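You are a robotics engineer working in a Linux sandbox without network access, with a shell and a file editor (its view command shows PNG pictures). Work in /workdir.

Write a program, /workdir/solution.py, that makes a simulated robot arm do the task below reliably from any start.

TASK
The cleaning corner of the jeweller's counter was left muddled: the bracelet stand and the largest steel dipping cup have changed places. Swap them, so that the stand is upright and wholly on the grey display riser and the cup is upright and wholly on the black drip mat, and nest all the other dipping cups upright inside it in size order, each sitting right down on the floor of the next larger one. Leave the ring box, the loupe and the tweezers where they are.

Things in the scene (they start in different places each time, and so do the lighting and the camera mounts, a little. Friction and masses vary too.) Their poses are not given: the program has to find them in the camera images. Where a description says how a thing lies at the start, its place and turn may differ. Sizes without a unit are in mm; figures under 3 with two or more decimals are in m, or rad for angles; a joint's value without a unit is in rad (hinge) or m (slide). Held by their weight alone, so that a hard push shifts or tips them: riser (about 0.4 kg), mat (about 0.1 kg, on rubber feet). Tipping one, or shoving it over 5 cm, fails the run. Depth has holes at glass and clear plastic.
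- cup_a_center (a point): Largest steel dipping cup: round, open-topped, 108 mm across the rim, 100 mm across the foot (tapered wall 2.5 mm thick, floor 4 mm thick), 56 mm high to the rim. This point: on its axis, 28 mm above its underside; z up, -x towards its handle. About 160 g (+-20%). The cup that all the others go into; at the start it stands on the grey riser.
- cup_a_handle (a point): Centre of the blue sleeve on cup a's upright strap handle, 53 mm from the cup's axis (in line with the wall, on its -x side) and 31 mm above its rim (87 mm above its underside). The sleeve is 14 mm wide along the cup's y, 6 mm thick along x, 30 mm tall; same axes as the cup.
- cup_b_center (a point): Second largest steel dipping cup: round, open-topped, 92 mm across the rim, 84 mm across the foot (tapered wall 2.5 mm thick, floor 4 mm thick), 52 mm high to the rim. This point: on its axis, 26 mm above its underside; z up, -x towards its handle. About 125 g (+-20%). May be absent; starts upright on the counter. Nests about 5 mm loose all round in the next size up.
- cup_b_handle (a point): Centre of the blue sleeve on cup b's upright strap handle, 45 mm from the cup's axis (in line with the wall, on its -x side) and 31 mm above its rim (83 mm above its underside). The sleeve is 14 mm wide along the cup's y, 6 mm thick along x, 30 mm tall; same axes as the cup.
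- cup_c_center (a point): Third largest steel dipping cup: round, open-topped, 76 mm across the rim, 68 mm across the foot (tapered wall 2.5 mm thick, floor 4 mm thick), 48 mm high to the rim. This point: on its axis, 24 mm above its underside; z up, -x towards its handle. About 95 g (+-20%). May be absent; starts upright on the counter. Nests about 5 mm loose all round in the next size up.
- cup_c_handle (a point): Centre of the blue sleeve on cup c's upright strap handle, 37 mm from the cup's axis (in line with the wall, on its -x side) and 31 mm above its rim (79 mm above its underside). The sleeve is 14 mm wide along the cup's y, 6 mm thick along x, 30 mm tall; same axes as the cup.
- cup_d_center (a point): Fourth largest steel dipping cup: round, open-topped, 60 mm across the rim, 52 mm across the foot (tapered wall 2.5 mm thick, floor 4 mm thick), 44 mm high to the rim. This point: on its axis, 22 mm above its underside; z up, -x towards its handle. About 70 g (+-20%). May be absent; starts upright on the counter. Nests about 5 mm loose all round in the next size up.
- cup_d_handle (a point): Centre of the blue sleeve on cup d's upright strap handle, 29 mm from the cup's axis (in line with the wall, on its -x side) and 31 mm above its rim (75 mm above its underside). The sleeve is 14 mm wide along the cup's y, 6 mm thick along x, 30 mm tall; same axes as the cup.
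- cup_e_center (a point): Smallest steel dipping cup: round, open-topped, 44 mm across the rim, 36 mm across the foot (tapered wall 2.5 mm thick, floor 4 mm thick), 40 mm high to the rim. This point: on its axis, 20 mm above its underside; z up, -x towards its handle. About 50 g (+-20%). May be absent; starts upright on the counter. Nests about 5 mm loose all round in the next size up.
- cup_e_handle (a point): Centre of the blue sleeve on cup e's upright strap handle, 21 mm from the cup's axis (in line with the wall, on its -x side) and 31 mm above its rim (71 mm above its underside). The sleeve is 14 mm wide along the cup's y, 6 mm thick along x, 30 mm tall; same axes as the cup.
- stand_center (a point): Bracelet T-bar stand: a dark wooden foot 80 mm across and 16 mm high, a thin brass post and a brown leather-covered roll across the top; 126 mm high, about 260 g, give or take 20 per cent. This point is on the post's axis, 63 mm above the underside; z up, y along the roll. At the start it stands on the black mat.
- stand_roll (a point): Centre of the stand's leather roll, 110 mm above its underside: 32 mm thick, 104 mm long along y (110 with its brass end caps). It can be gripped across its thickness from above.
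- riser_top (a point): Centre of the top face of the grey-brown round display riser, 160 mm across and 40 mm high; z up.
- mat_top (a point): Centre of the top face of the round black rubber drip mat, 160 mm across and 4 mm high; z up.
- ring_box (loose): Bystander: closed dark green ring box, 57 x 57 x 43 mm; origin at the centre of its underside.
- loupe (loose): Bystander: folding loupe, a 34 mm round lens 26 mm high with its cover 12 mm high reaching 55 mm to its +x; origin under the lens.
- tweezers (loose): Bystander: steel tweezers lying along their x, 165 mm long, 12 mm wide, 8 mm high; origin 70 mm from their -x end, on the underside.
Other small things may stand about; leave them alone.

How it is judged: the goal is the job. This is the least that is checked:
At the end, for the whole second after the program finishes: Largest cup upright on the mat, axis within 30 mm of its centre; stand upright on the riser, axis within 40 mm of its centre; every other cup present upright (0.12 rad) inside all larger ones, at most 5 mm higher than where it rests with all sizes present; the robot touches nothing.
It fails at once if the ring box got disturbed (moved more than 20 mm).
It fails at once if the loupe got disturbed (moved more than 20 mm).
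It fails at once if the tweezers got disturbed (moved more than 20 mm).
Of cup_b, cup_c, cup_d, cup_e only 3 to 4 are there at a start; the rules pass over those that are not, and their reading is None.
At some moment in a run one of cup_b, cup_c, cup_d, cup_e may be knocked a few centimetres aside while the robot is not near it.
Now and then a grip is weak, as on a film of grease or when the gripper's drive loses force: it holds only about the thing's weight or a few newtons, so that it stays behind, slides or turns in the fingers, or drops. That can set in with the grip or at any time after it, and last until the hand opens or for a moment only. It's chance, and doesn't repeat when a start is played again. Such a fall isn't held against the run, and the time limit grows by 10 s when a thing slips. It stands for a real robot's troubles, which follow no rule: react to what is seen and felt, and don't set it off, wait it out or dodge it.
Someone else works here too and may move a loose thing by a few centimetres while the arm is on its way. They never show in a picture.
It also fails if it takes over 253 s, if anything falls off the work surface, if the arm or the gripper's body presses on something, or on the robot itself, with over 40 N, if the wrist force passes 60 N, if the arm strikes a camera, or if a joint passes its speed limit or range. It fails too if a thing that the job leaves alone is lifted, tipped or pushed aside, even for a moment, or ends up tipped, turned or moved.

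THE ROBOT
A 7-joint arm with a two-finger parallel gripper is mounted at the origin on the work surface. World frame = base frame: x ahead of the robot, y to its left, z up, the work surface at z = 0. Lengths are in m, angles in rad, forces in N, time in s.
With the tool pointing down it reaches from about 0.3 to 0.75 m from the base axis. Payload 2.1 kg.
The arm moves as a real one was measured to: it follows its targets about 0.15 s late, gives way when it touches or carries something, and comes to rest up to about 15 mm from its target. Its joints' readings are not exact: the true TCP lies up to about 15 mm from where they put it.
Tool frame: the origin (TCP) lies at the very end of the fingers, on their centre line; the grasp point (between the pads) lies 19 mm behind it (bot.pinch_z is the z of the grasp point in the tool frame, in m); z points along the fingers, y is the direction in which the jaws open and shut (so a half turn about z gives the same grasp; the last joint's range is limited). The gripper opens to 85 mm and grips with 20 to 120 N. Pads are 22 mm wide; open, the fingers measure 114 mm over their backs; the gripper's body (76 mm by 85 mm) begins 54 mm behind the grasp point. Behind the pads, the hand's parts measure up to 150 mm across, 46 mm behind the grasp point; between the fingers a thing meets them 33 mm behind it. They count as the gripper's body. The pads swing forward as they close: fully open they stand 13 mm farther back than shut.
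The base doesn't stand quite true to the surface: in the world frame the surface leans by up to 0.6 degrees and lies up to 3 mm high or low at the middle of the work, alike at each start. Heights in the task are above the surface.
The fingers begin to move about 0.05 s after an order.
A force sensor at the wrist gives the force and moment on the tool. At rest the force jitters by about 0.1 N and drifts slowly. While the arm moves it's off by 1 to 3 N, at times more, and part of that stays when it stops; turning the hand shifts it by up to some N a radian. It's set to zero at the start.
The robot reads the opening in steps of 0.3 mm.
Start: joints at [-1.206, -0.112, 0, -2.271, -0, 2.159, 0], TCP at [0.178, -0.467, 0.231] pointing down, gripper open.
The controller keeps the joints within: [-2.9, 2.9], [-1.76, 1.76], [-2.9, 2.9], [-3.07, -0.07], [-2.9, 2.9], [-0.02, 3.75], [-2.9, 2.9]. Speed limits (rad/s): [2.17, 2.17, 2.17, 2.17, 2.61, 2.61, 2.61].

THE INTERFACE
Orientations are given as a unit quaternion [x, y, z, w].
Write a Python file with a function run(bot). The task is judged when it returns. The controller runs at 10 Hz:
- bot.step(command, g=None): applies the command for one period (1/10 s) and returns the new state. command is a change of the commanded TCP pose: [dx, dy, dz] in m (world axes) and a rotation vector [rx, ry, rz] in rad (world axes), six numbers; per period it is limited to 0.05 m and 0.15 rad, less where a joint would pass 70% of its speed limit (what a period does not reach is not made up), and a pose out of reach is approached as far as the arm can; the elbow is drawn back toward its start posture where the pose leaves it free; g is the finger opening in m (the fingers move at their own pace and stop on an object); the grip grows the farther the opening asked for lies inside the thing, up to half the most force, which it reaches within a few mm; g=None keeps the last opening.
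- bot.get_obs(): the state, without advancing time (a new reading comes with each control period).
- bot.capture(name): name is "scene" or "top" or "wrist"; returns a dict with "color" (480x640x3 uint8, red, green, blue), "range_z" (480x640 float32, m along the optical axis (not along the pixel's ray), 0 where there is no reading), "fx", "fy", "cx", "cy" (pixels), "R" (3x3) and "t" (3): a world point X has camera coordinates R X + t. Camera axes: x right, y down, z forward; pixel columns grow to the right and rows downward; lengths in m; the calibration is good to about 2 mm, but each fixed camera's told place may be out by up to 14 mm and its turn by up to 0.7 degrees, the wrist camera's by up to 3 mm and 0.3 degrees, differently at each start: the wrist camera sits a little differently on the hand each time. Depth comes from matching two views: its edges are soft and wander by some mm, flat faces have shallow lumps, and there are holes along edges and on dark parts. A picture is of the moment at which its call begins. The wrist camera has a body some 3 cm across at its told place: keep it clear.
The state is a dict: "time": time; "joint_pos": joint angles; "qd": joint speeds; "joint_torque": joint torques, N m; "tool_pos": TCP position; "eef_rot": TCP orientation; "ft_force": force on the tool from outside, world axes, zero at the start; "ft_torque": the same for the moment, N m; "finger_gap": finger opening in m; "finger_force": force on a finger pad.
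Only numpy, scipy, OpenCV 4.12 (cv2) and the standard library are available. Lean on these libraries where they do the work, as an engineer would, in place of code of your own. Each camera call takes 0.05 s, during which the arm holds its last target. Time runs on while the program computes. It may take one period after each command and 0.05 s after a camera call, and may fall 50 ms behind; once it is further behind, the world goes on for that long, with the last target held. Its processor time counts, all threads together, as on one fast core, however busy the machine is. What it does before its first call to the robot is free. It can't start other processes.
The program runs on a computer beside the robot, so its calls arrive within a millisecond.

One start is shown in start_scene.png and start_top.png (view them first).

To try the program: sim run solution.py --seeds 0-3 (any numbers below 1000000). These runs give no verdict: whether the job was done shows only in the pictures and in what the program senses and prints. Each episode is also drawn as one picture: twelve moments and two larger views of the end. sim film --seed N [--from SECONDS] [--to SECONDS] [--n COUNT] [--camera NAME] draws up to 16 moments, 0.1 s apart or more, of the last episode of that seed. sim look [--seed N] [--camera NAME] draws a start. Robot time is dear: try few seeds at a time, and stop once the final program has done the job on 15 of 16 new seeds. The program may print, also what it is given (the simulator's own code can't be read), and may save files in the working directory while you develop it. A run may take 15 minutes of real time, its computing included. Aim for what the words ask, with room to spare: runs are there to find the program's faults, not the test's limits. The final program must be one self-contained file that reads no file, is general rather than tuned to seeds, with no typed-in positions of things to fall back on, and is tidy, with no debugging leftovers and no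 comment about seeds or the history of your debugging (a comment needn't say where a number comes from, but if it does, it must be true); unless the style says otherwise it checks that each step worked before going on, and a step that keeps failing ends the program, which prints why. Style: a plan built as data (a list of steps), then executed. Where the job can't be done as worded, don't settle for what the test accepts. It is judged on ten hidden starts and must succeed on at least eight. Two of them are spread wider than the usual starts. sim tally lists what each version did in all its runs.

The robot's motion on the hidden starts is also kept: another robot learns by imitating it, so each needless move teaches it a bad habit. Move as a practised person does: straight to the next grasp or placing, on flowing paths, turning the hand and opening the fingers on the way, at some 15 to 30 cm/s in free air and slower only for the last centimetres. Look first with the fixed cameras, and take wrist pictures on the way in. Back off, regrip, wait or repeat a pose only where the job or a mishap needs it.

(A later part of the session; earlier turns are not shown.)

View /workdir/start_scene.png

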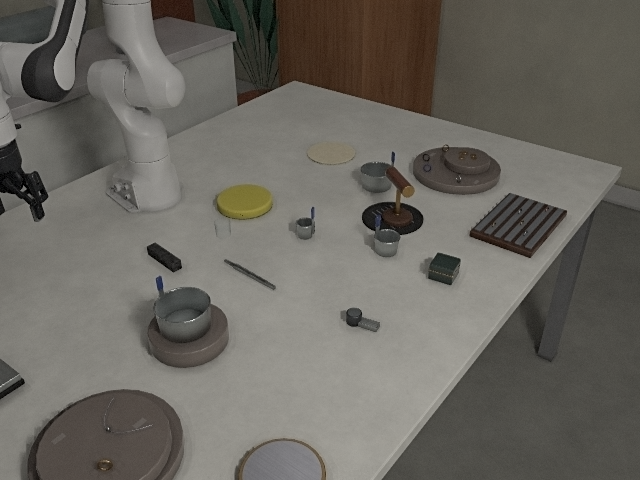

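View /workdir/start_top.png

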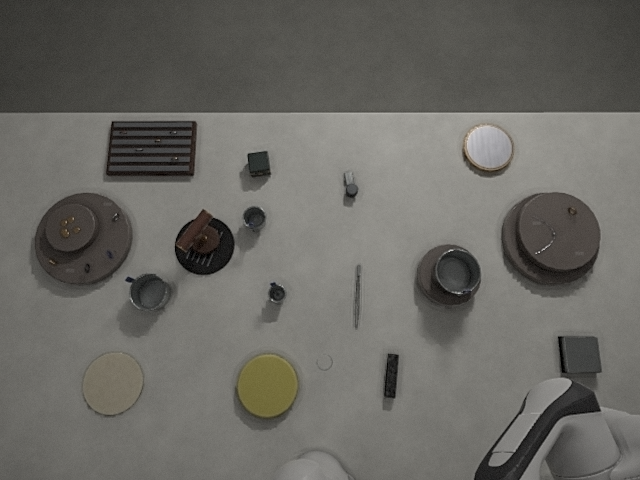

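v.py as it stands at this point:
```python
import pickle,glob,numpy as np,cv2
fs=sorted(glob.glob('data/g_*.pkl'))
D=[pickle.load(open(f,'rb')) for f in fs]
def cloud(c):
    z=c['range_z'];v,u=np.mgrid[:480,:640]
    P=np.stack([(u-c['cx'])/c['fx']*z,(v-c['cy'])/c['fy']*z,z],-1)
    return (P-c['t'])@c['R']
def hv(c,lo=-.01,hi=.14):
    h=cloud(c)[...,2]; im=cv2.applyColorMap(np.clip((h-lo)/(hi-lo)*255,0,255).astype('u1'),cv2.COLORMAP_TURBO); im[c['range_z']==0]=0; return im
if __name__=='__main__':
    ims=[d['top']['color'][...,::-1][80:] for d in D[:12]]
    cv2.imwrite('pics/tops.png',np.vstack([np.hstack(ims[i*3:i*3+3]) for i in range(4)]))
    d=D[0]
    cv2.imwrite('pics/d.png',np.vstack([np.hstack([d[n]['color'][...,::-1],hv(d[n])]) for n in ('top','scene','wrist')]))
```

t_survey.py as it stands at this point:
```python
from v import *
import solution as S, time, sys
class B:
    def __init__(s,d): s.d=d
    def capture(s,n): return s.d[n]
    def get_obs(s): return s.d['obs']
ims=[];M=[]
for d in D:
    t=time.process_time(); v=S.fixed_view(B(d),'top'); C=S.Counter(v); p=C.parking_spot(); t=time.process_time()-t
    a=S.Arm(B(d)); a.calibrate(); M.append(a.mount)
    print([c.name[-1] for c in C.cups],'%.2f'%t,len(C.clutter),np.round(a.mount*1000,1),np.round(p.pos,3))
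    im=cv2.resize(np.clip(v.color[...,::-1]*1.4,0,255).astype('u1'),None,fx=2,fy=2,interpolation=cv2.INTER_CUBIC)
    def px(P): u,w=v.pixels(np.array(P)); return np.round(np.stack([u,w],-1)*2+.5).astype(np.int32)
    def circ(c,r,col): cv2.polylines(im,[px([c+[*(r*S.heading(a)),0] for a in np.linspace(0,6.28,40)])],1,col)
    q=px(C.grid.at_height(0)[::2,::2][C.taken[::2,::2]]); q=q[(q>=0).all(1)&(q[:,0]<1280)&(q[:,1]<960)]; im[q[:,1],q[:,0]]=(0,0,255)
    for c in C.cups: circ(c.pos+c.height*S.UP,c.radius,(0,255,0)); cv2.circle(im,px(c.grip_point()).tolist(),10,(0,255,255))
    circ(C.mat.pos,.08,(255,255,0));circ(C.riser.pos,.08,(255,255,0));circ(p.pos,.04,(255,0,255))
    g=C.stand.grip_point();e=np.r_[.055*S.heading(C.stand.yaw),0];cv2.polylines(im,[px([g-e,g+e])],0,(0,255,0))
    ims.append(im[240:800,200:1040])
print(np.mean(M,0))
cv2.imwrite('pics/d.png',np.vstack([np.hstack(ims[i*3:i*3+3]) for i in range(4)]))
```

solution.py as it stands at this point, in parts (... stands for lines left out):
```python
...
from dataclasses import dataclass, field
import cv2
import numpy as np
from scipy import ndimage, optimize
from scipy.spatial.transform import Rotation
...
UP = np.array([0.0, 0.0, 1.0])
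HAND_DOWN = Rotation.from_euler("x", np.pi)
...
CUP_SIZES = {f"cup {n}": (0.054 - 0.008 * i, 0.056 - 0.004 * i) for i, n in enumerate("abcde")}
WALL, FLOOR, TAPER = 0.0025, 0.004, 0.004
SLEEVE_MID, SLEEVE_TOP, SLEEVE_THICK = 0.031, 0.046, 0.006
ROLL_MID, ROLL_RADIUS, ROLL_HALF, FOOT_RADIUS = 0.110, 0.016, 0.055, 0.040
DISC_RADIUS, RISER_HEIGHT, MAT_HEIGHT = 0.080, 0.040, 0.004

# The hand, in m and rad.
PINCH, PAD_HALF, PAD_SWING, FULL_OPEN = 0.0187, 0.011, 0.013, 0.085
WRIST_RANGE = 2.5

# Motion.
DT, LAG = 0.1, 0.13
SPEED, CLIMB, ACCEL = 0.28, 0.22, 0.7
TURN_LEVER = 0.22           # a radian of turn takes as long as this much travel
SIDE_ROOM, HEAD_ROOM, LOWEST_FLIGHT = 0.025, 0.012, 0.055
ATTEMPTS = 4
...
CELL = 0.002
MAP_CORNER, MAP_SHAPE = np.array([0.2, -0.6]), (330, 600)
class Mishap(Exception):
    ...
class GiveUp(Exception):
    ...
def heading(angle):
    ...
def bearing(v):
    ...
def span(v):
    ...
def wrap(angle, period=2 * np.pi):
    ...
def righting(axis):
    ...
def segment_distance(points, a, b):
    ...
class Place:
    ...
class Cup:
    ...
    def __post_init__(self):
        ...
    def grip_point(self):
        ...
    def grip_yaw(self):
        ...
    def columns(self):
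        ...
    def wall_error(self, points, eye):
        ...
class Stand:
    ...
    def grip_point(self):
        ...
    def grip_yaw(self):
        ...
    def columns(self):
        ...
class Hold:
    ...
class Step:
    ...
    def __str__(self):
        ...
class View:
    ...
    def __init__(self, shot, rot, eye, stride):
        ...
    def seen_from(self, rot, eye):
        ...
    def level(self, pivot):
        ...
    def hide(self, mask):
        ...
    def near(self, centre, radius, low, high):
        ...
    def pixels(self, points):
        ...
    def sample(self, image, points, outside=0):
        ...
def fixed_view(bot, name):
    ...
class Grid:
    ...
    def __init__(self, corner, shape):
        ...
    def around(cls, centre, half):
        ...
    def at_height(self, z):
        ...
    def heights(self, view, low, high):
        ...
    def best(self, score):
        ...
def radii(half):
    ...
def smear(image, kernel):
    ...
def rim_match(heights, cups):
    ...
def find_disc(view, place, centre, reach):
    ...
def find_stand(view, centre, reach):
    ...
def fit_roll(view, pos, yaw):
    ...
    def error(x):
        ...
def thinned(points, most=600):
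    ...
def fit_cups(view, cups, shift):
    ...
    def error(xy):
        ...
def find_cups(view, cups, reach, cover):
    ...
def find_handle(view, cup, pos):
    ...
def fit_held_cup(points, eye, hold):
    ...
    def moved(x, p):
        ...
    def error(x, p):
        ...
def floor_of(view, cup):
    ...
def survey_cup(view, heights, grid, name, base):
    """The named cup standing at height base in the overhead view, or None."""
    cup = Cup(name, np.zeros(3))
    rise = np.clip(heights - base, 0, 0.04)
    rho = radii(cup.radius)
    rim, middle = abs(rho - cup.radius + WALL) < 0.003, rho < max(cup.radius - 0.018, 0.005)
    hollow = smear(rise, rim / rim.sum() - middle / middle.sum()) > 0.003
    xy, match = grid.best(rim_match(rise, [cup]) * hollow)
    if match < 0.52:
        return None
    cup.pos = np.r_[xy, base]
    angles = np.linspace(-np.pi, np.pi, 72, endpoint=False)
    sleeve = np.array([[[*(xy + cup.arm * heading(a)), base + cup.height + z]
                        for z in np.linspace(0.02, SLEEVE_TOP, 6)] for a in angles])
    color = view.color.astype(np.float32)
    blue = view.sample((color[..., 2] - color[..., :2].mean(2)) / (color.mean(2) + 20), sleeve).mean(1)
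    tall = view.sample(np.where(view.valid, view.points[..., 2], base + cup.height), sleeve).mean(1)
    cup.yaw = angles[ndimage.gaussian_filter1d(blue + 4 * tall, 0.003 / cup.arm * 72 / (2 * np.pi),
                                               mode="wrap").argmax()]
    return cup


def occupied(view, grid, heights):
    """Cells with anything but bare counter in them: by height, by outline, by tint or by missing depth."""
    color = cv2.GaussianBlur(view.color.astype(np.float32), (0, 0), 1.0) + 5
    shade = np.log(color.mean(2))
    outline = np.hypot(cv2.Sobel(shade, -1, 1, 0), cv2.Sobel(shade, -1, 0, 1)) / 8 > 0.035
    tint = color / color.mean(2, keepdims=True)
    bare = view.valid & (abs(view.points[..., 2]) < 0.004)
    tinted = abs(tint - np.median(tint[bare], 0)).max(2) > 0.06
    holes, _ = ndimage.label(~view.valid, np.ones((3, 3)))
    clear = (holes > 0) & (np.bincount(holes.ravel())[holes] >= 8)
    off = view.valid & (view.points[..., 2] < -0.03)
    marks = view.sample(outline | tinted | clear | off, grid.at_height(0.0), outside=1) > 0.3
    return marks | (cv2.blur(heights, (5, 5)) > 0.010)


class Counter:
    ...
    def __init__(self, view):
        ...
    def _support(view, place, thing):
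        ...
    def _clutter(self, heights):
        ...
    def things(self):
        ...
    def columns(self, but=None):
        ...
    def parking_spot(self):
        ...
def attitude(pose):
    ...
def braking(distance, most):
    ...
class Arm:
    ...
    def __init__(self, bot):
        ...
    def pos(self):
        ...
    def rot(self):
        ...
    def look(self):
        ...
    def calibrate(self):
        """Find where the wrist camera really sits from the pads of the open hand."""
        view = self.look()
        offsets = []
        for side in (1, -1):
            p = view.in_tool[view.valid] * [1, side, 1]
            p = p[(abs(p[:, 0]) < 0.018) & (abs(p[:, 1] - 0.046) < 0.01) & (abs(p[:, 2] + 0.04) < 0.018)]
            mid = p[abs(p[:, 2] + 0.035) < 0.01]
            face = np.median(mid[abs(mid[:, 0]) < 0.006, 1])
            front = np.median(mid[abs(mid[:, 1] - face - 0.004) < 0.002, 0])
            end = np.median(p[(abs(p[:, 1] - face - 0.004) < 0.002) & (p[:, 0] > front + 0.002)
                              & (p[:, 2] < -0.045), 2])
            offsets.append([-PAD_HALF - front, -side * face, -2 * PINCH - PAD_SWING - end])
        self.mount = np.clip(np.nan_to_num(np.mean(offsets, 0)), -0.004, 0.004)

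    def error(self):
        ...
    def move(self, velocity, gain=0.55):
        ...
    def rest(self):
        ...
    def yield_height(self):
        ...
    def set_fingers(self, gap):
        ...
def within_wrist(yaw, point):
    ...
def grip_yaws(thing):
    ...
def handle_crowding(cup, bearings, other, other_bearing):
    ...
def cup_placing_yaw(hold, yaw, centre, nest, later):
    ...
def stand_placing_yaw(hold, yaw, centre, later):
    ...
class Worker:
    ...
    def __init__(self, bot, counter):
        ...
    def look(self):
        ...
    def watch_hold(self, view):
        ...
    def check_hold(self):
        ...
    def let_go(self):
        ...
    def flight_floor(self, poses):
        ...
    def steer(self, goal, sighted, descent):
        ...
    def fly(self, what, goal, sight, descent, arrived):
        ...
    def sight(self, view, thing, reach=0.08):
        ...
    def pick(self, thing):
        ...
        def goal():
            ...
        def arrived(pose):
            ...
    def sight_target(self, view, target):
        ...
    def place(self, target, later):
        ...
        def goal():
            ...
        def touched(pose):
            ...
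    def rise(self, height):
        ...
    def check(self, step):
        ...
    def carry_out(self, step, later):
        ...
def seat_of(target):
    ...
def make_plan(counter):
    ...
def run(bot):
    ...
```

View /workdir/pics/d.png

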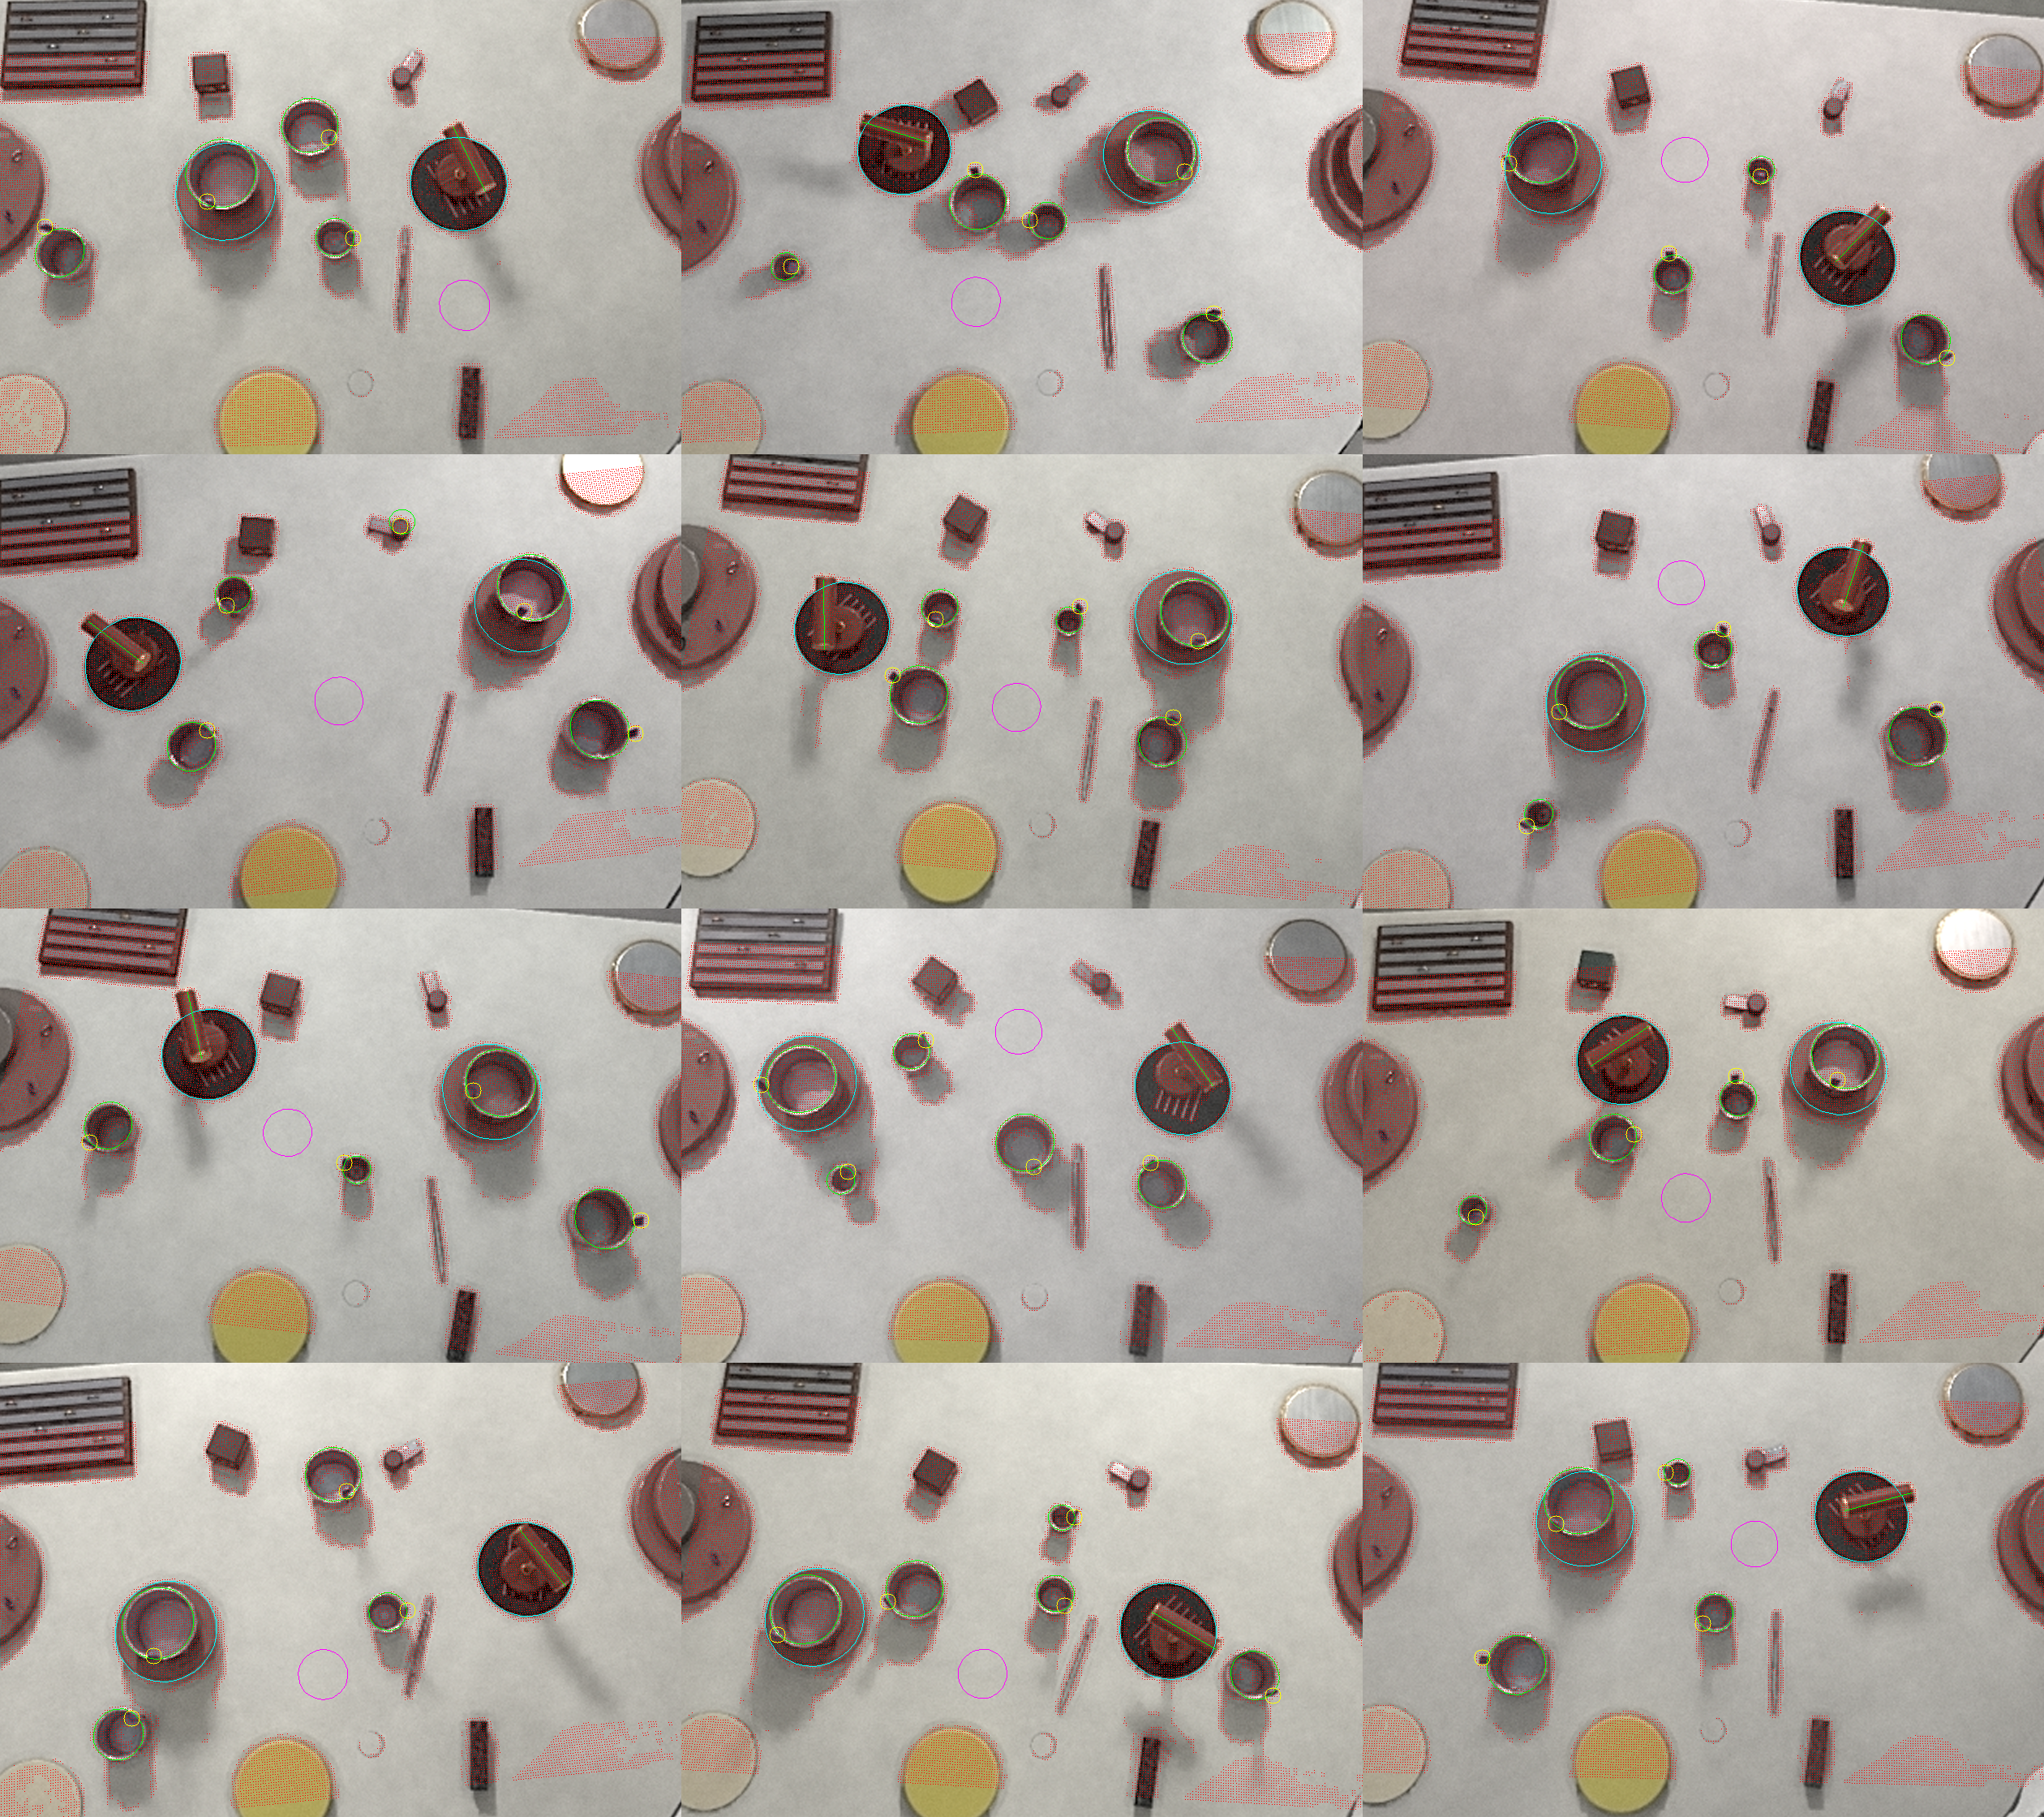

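```bash
cd /workdir; cat > t2.py <<'E'
from v import *
import solution as S, time, sys
from scipy import ndimage
class B:
    def __init__(s,d): s.d=d
    def capture(s,n): return s.d[n]
    def get_obs(s): return s.d['obs']
for d in D:
    v=S.fixed_view(B(d),'top'); sv=S.fixed_view(B(d),'scene'); C=S.Counter(v); H=C.grid.heights(v,0,.3)
    out=[]
    for c in C.cups:
        col=v.color.astype('f4'); b=(col[...,2]-col[...,:2].mean(2))/(col.mean(2)+20)
        sl=np.array([[c.grip_point()+[0,0,z] for z in np.linspace(-.011,.015,6)]])
        ring=c.pos[:2]+(c.radius-.0025)*S.heading(np.linspace(0,6.28,30)); ij=((ring-C.grid.corner)/.002).astype(int)
        out.append('%s b%.2f h%.0f'%(c.name[-1],v.sample(b,sl).mean(),1000*(np.median(H[ij[:,0],ij[:,1]])-c.pos[2])))
    a=S.Arm(B(d)); w=a.look(); zz=[]
    for side in (1,-1):
        p=w.in_tool[w.valid]*[1,side,1]
        p = p[(abs(p[:, 0]) < 0.018) & (abs(p[:, 1] - 0.046) < 0.01) & (abs(p[:, 2] + 0.04) < 0.018)]
        mid = p[abs(p[:, 2] + 0.035) < 0.01]; face = np.median(mid[abs(mid[:, 0]) < 0.006, 1])
        q=p[(abs(p[:,1]-face-.0035)<.002)&(p[:,2]<-.046)]; zz+=[len(q),round(float(np.median(q[:,2])*1000),1)]
    print(*out,zz,sep=' | ')
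E
python3 t2.py
```

```text
a b0.12 h40 | b b0.13 h37 | c b0.19 h34 | d b0.14 h31 | [113, -53.2, 78, -51.7]
a b0.14 h40 | b b0.19 h32 | c b0.17 h30 | d b0.11 h21 | e b0.21 h29 | [110, -52.5, 63, -51.3]
a b0.11 h35 | c b0.12 h31 | d b0.14 h28 | e b0.13 h28 | [114, -50.6, 71, -51.5]
a b0.22 h39 | b b0.18 h34 | c b0.16 h32 | d b0.17 h28 | e b0.02 h9 | [102, -50.9, 66, -50.6]
a b0.16 h39 | b b0.13 h29 | c b0.13 h30 | d b0.14 h29 | e b0.16 h20 | [104, -53.4, 81, -52.2]
a b0.11 h33 | b b0.23 h33 | d b0.16 h27 | e b0.15 h23 | [111, -51.3, 74, -51.4]
a b0.17 h39 | b b0.19 h35 | c b0.08 h34 | e b0.16 h22 | [131, -52.8, 73, -51.9]
a b0.12 h38 | b b0.08 h30 | c b0.09 h32 | d b0.06 h30 | e b0.11 h25 | [119, -53.8, 80, -52.9]
a b0.11 h37 | c b0.11 h32 | d b0.06 h28 | e b0.13 h30 | [114, -52.7, 75, -51.8]
a b0.14 h36 | b b0.14 h35 | c b0.21 h32 | d b0.06 h28 | [115, -52.4, 74, -51.6]
a b0.06 h39 | b b0.08 h35 | c b0.02 h29 | d b0.11 h22 | e b0.06 h22 | [102, -51.3, 77, -51.4]
a b0.09 h36 | b b0.09 h33 | d b0.08 h26 | e b0.07 h24 | [90, -51.4, 70, -51.1]
a b0.15 h39 | b b0.17 h34 | c b0.14 h34 | d b0.16 h28 | e b0.14 h24 | [113, -53.7, 72, -52.1]
a b0.11 h36 | b b0.04 h31 | c b0.09 h29 | d b0.15 h27 | e b0.03 h12 | [105, -52.2, 75, -52.3]
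```

```bash
cd /workdir; python3 - <<'E'
s=open('solution.py').read()
s=s.replace('''            end = np.median(p[(abs(p[:, 1] - face - 0.004) < 0.002) & (p[:, 0] > front + 0.002)
                              & (p[:, 2] < -0.045), 2])
            offsets.append([-PAD_HALF - front, -side * face, -2 * PINCH - PAD_SWING - end])
''','''            offsets.append([-PAD_HALF - front, -side * face, 0])
''').replace('''(abs(p[:, 2] + 0.04) < 0.018)]
            mid = p[abs(p[:, 2] + 0.035) < 0.01]
            face = np.median(mid[abs(mid[:, 0]) < 0.006, 1])
            front = np.median(mid[abs(mid[:, 1] - face - 0.004) < 0.002, 0])''','''(abs(p[:, 2] + 0.035) < 0.01)]
            face = np.median(p[abs(p[:, 0]) < 0.006, 1])
            front = np.median(p[abs(p[:, 1] - face - 0.004) < 0.002, 0])''')
s=s.replace("PINCH, PAD_HALF, PAD_SWING, FULL_OPEN = 0.0187, 0.011, 0.013, 0.085","PINCH, PAD_HALF, FULL_OPEN = 0.0187, 0.011, 0.085")
s=s.replace('''    hollow = smear(rise, rim / rim.sum() - middle / middle.sum()) > 0.003
''','''    rim_height = smear(rise, rim / rim.sum())
    hollow = (rim_height > 0.016) & (rim_height > smear(rise, middle / middle.sum()) + 0.003)
''')
s=s.replace('''    holes, _ = ndimage.label(~view.valid, np.ones((3, 3)))
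    clear = (holes > 0) & (np.bincount(holes.ravel())[holes] >= 8)
''','''    clear = cv2.blur((~view.valid).astype(np.float32), (7, 7)) > 0.09
''')
open('solution.py','w').write(s)
E
cat > harness.txt <<'E'

# ---- dev harness
import pickle as _p, time as _t, os as _os
_run = run
class _Bot:
    def __init__(s,b): s.b=b; s.log=[]; s.pics=[]; s.pinch_z=b.pinch_z; s.t=_t.process_time(); s.cpu=0
    def get_obs(s): return s.b.get_obs()
    def step(s,c,g=None):
        cpu=_t.process_time()-s.t
        w=_W[0] if _W else None
        g=_hook(s,w,g)
        o=s.b.step(c,g)
        s.log.append(dict(o,cmd=np.array(c),g=g,cpu=cpu,ref=w.arm.ref.copy() if w else None,drop=w.arm.drop if w else 0,tilt=w.arm.tilt.as_rotvec() if w else 0,hold=(w.hold.thing.name,w.hold.pos.copy(),w.hold.axis.copy()) if w and w.hold else None))
        s.t=_t.process_time(); return o
    def capture(s,n):
        o=s.b.get_obs(); c=s.b.capture(n); w=_W[0] if _W else None
        s.pics.append(dict(name=n,shot=c,obs=o,state=(w.arm.tilt,w.arm.drop,w.arm.mount) if w else None,things=[(t.name,t.pos.copy(),t.yaw) for t in w.counter.things()] if w else None,hold=(w.hold.thing.name,w.hold.pos.copy(),w.hold.axis.copy()) if w and w.hold else None)); s.t=_t.process_time(); return c
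_W=[]
_init=Worker.__init__
def _i(self,*a): _init(self,*a); _W[:]=[self]
Worker.__init__=_i
def _hook(s,w,g): return g
#HOOK
def run(bot):
    b=_Bot(bot)
    try: _run(b)
    finally:
        f='data/r_%d.pkl'%(_t.time()*1000%1e9); print(f)
        for p in b.pics: p['shot']['range_z']=(p['shot']['range_z']*1e4).clip(0,65535).astype('u2')
        _p.dump((b.log,b.pics),open(f,'wb'))
E
cat > dev.sh <<'E'
#!/bin/bash
# dev.sh seeds [hookfile]
python3 - "$2" <<'P'
import sys
h=open('harness.txt').read()
if sys.argv[1]: h=h.replace('#HOOK',open(sys.argv[1]).read())
open('dev.py','w').write(open('solution.py').read()+h)
P
sim run dev.py --seeds $1
E
chmod +x dev.sh; python3 t_survey.py; df -h . | tail -1; ./dev.sh 0
```

```text
['a', 'b', 'c', 'd'] 0.42 52 [-0.4  1.7  0. ] [ 0.405 -0.193  0.   ]
['a', 'b', 'c', 'd', 'e'] 0.39 50 [ 0.1 -1.3  0. ] [0.403 0.097 0.   ]
['a', 'c', 'd', 'e'] 0.37 51 [1.7 0.7 0. ] [0.645 0.063 0.   ]
['a', 'b', 'c', 'd'] 0.37 50 [3.2 1.4 0. ] [0.493 0.015 0.   ]
['a', 'b', 'c', 'd', 'e'] 0.39 54 [1.5 0.9 0. ] [0.465 0.035 0.   ]
['a', 'b', 'd', 'e'] 0.38 52 [-1.3  1.   0. ] [0.709 0.027 0.   ]
['a', 'b', 'c', 'e'] 0.37 55 [ 1.  -0.1  0. ] [0.513 0.113 0.   ]
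['a', 'b', 'c', 'd', 'e'] 0.39 54 [1.  1.6 0. ] [0.709 0.019 0.   ]
['a', 'c', 'd', 'e'] 0.37 55 [0.9 1.8 0. ] [0.441 0.051 0.   ]
['a', 'b', 'c', 'd'] 0.37 55 [ 0.6 -0.3  0. ] [0.393 0.037 0.   ]
['a', 'b', 'c', 'd', 'e'] 0.38 53 [-0.8  1.4  0. ] [0.379 0.083 0.   ]
['a', 'b', 'd', 'e'] 0.37 53 [-0.4 -1.   0. ] [ 0.589 -0.093  0.   ]
['a', 'b', 'c', 'd', 'e'] 0.39 55 [2.2 0.5 0. ] [ 0.637 -0.029  0.   ]
['a', 'b', 'c', 'd'] 0.37 59 [0.7 2.1 0. ] [0.431 0.025 0.   ]
[0.00071125 0.00075972 0.        ]
/dev/vda        252G  2.2G   79G   3% /
seed 0: stopped at 49.98 s: the program stopped with an error, or used up its computing time (49.98 s, 0.33 s of it while the program computed)
  peaks (forces smoothed over 0.04 s; joint_speed as a share of its limit): {'wrist_N': 7.01, 'joint_speed': 0.63}; upsets: ['cup_b knocked at 44.5 s']
  printed:
    Traceback (most recent call last):
      File "/workdir/dev.py", line 961, in run
        _p.dump((b.log,b.pics),open(f,'wb'))
        ~~~~~~~^^^^^^^^^^^^^^^^^^^^^^^^^^^^^
    OSError: [Errno 27] File too large
    plan: stand to a free spot; cup a to mat; stand to riser; cup b to cup a; cup c to cup b; cup d to cup c
    stand [ 8.09211040e-05 -1.65688432e-04  0.00000000e+00]
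    8.1 s, stand to a free spot: done
    cup a [ 1.46409144 -0.67814268  0.        ] 0.8333333333333334 (np.float64(0.006442629477716115), np.float64(0.04850472059026633)) [ 1.98154138 -0.63692788  0.        ]
    16.2 s, cup a to mat: done
    stand [ 0.00167393 -0.00076047  0.        ]
    23.6 s, stand to riser: done
    cup b [0.09729331 0.0287532  0.        ] 0.9583333333333334 (np.float64(0.00845362172137486), np.float64(0.002965120890011204)) [1.25018869 0.14993608 0.        ]
    31.1 s, cup b to cup a: done
    cup c [2.24579163 0.41924901 0.        ] 0.7916666666666666 (np.float64(0.012368989419291324), np.float64(0.0039447846008799515)) [3.17648122 1.89345546 0.        ]
    42.1 s, cup c to cup b: done
    cup d [-0.04406255 -0.54469828  0.        ] 1.0 (np.float64(0.01621844628255902), np.float64(0.004449973159003827)) [-0.00177983  0.0444136   0.        ]
    49.4 s, cup d to cup c: done
    data/r_219542929.pkl
seed 0 drawn, picture: /workdir/pics/film_16_0.png
1 run
```

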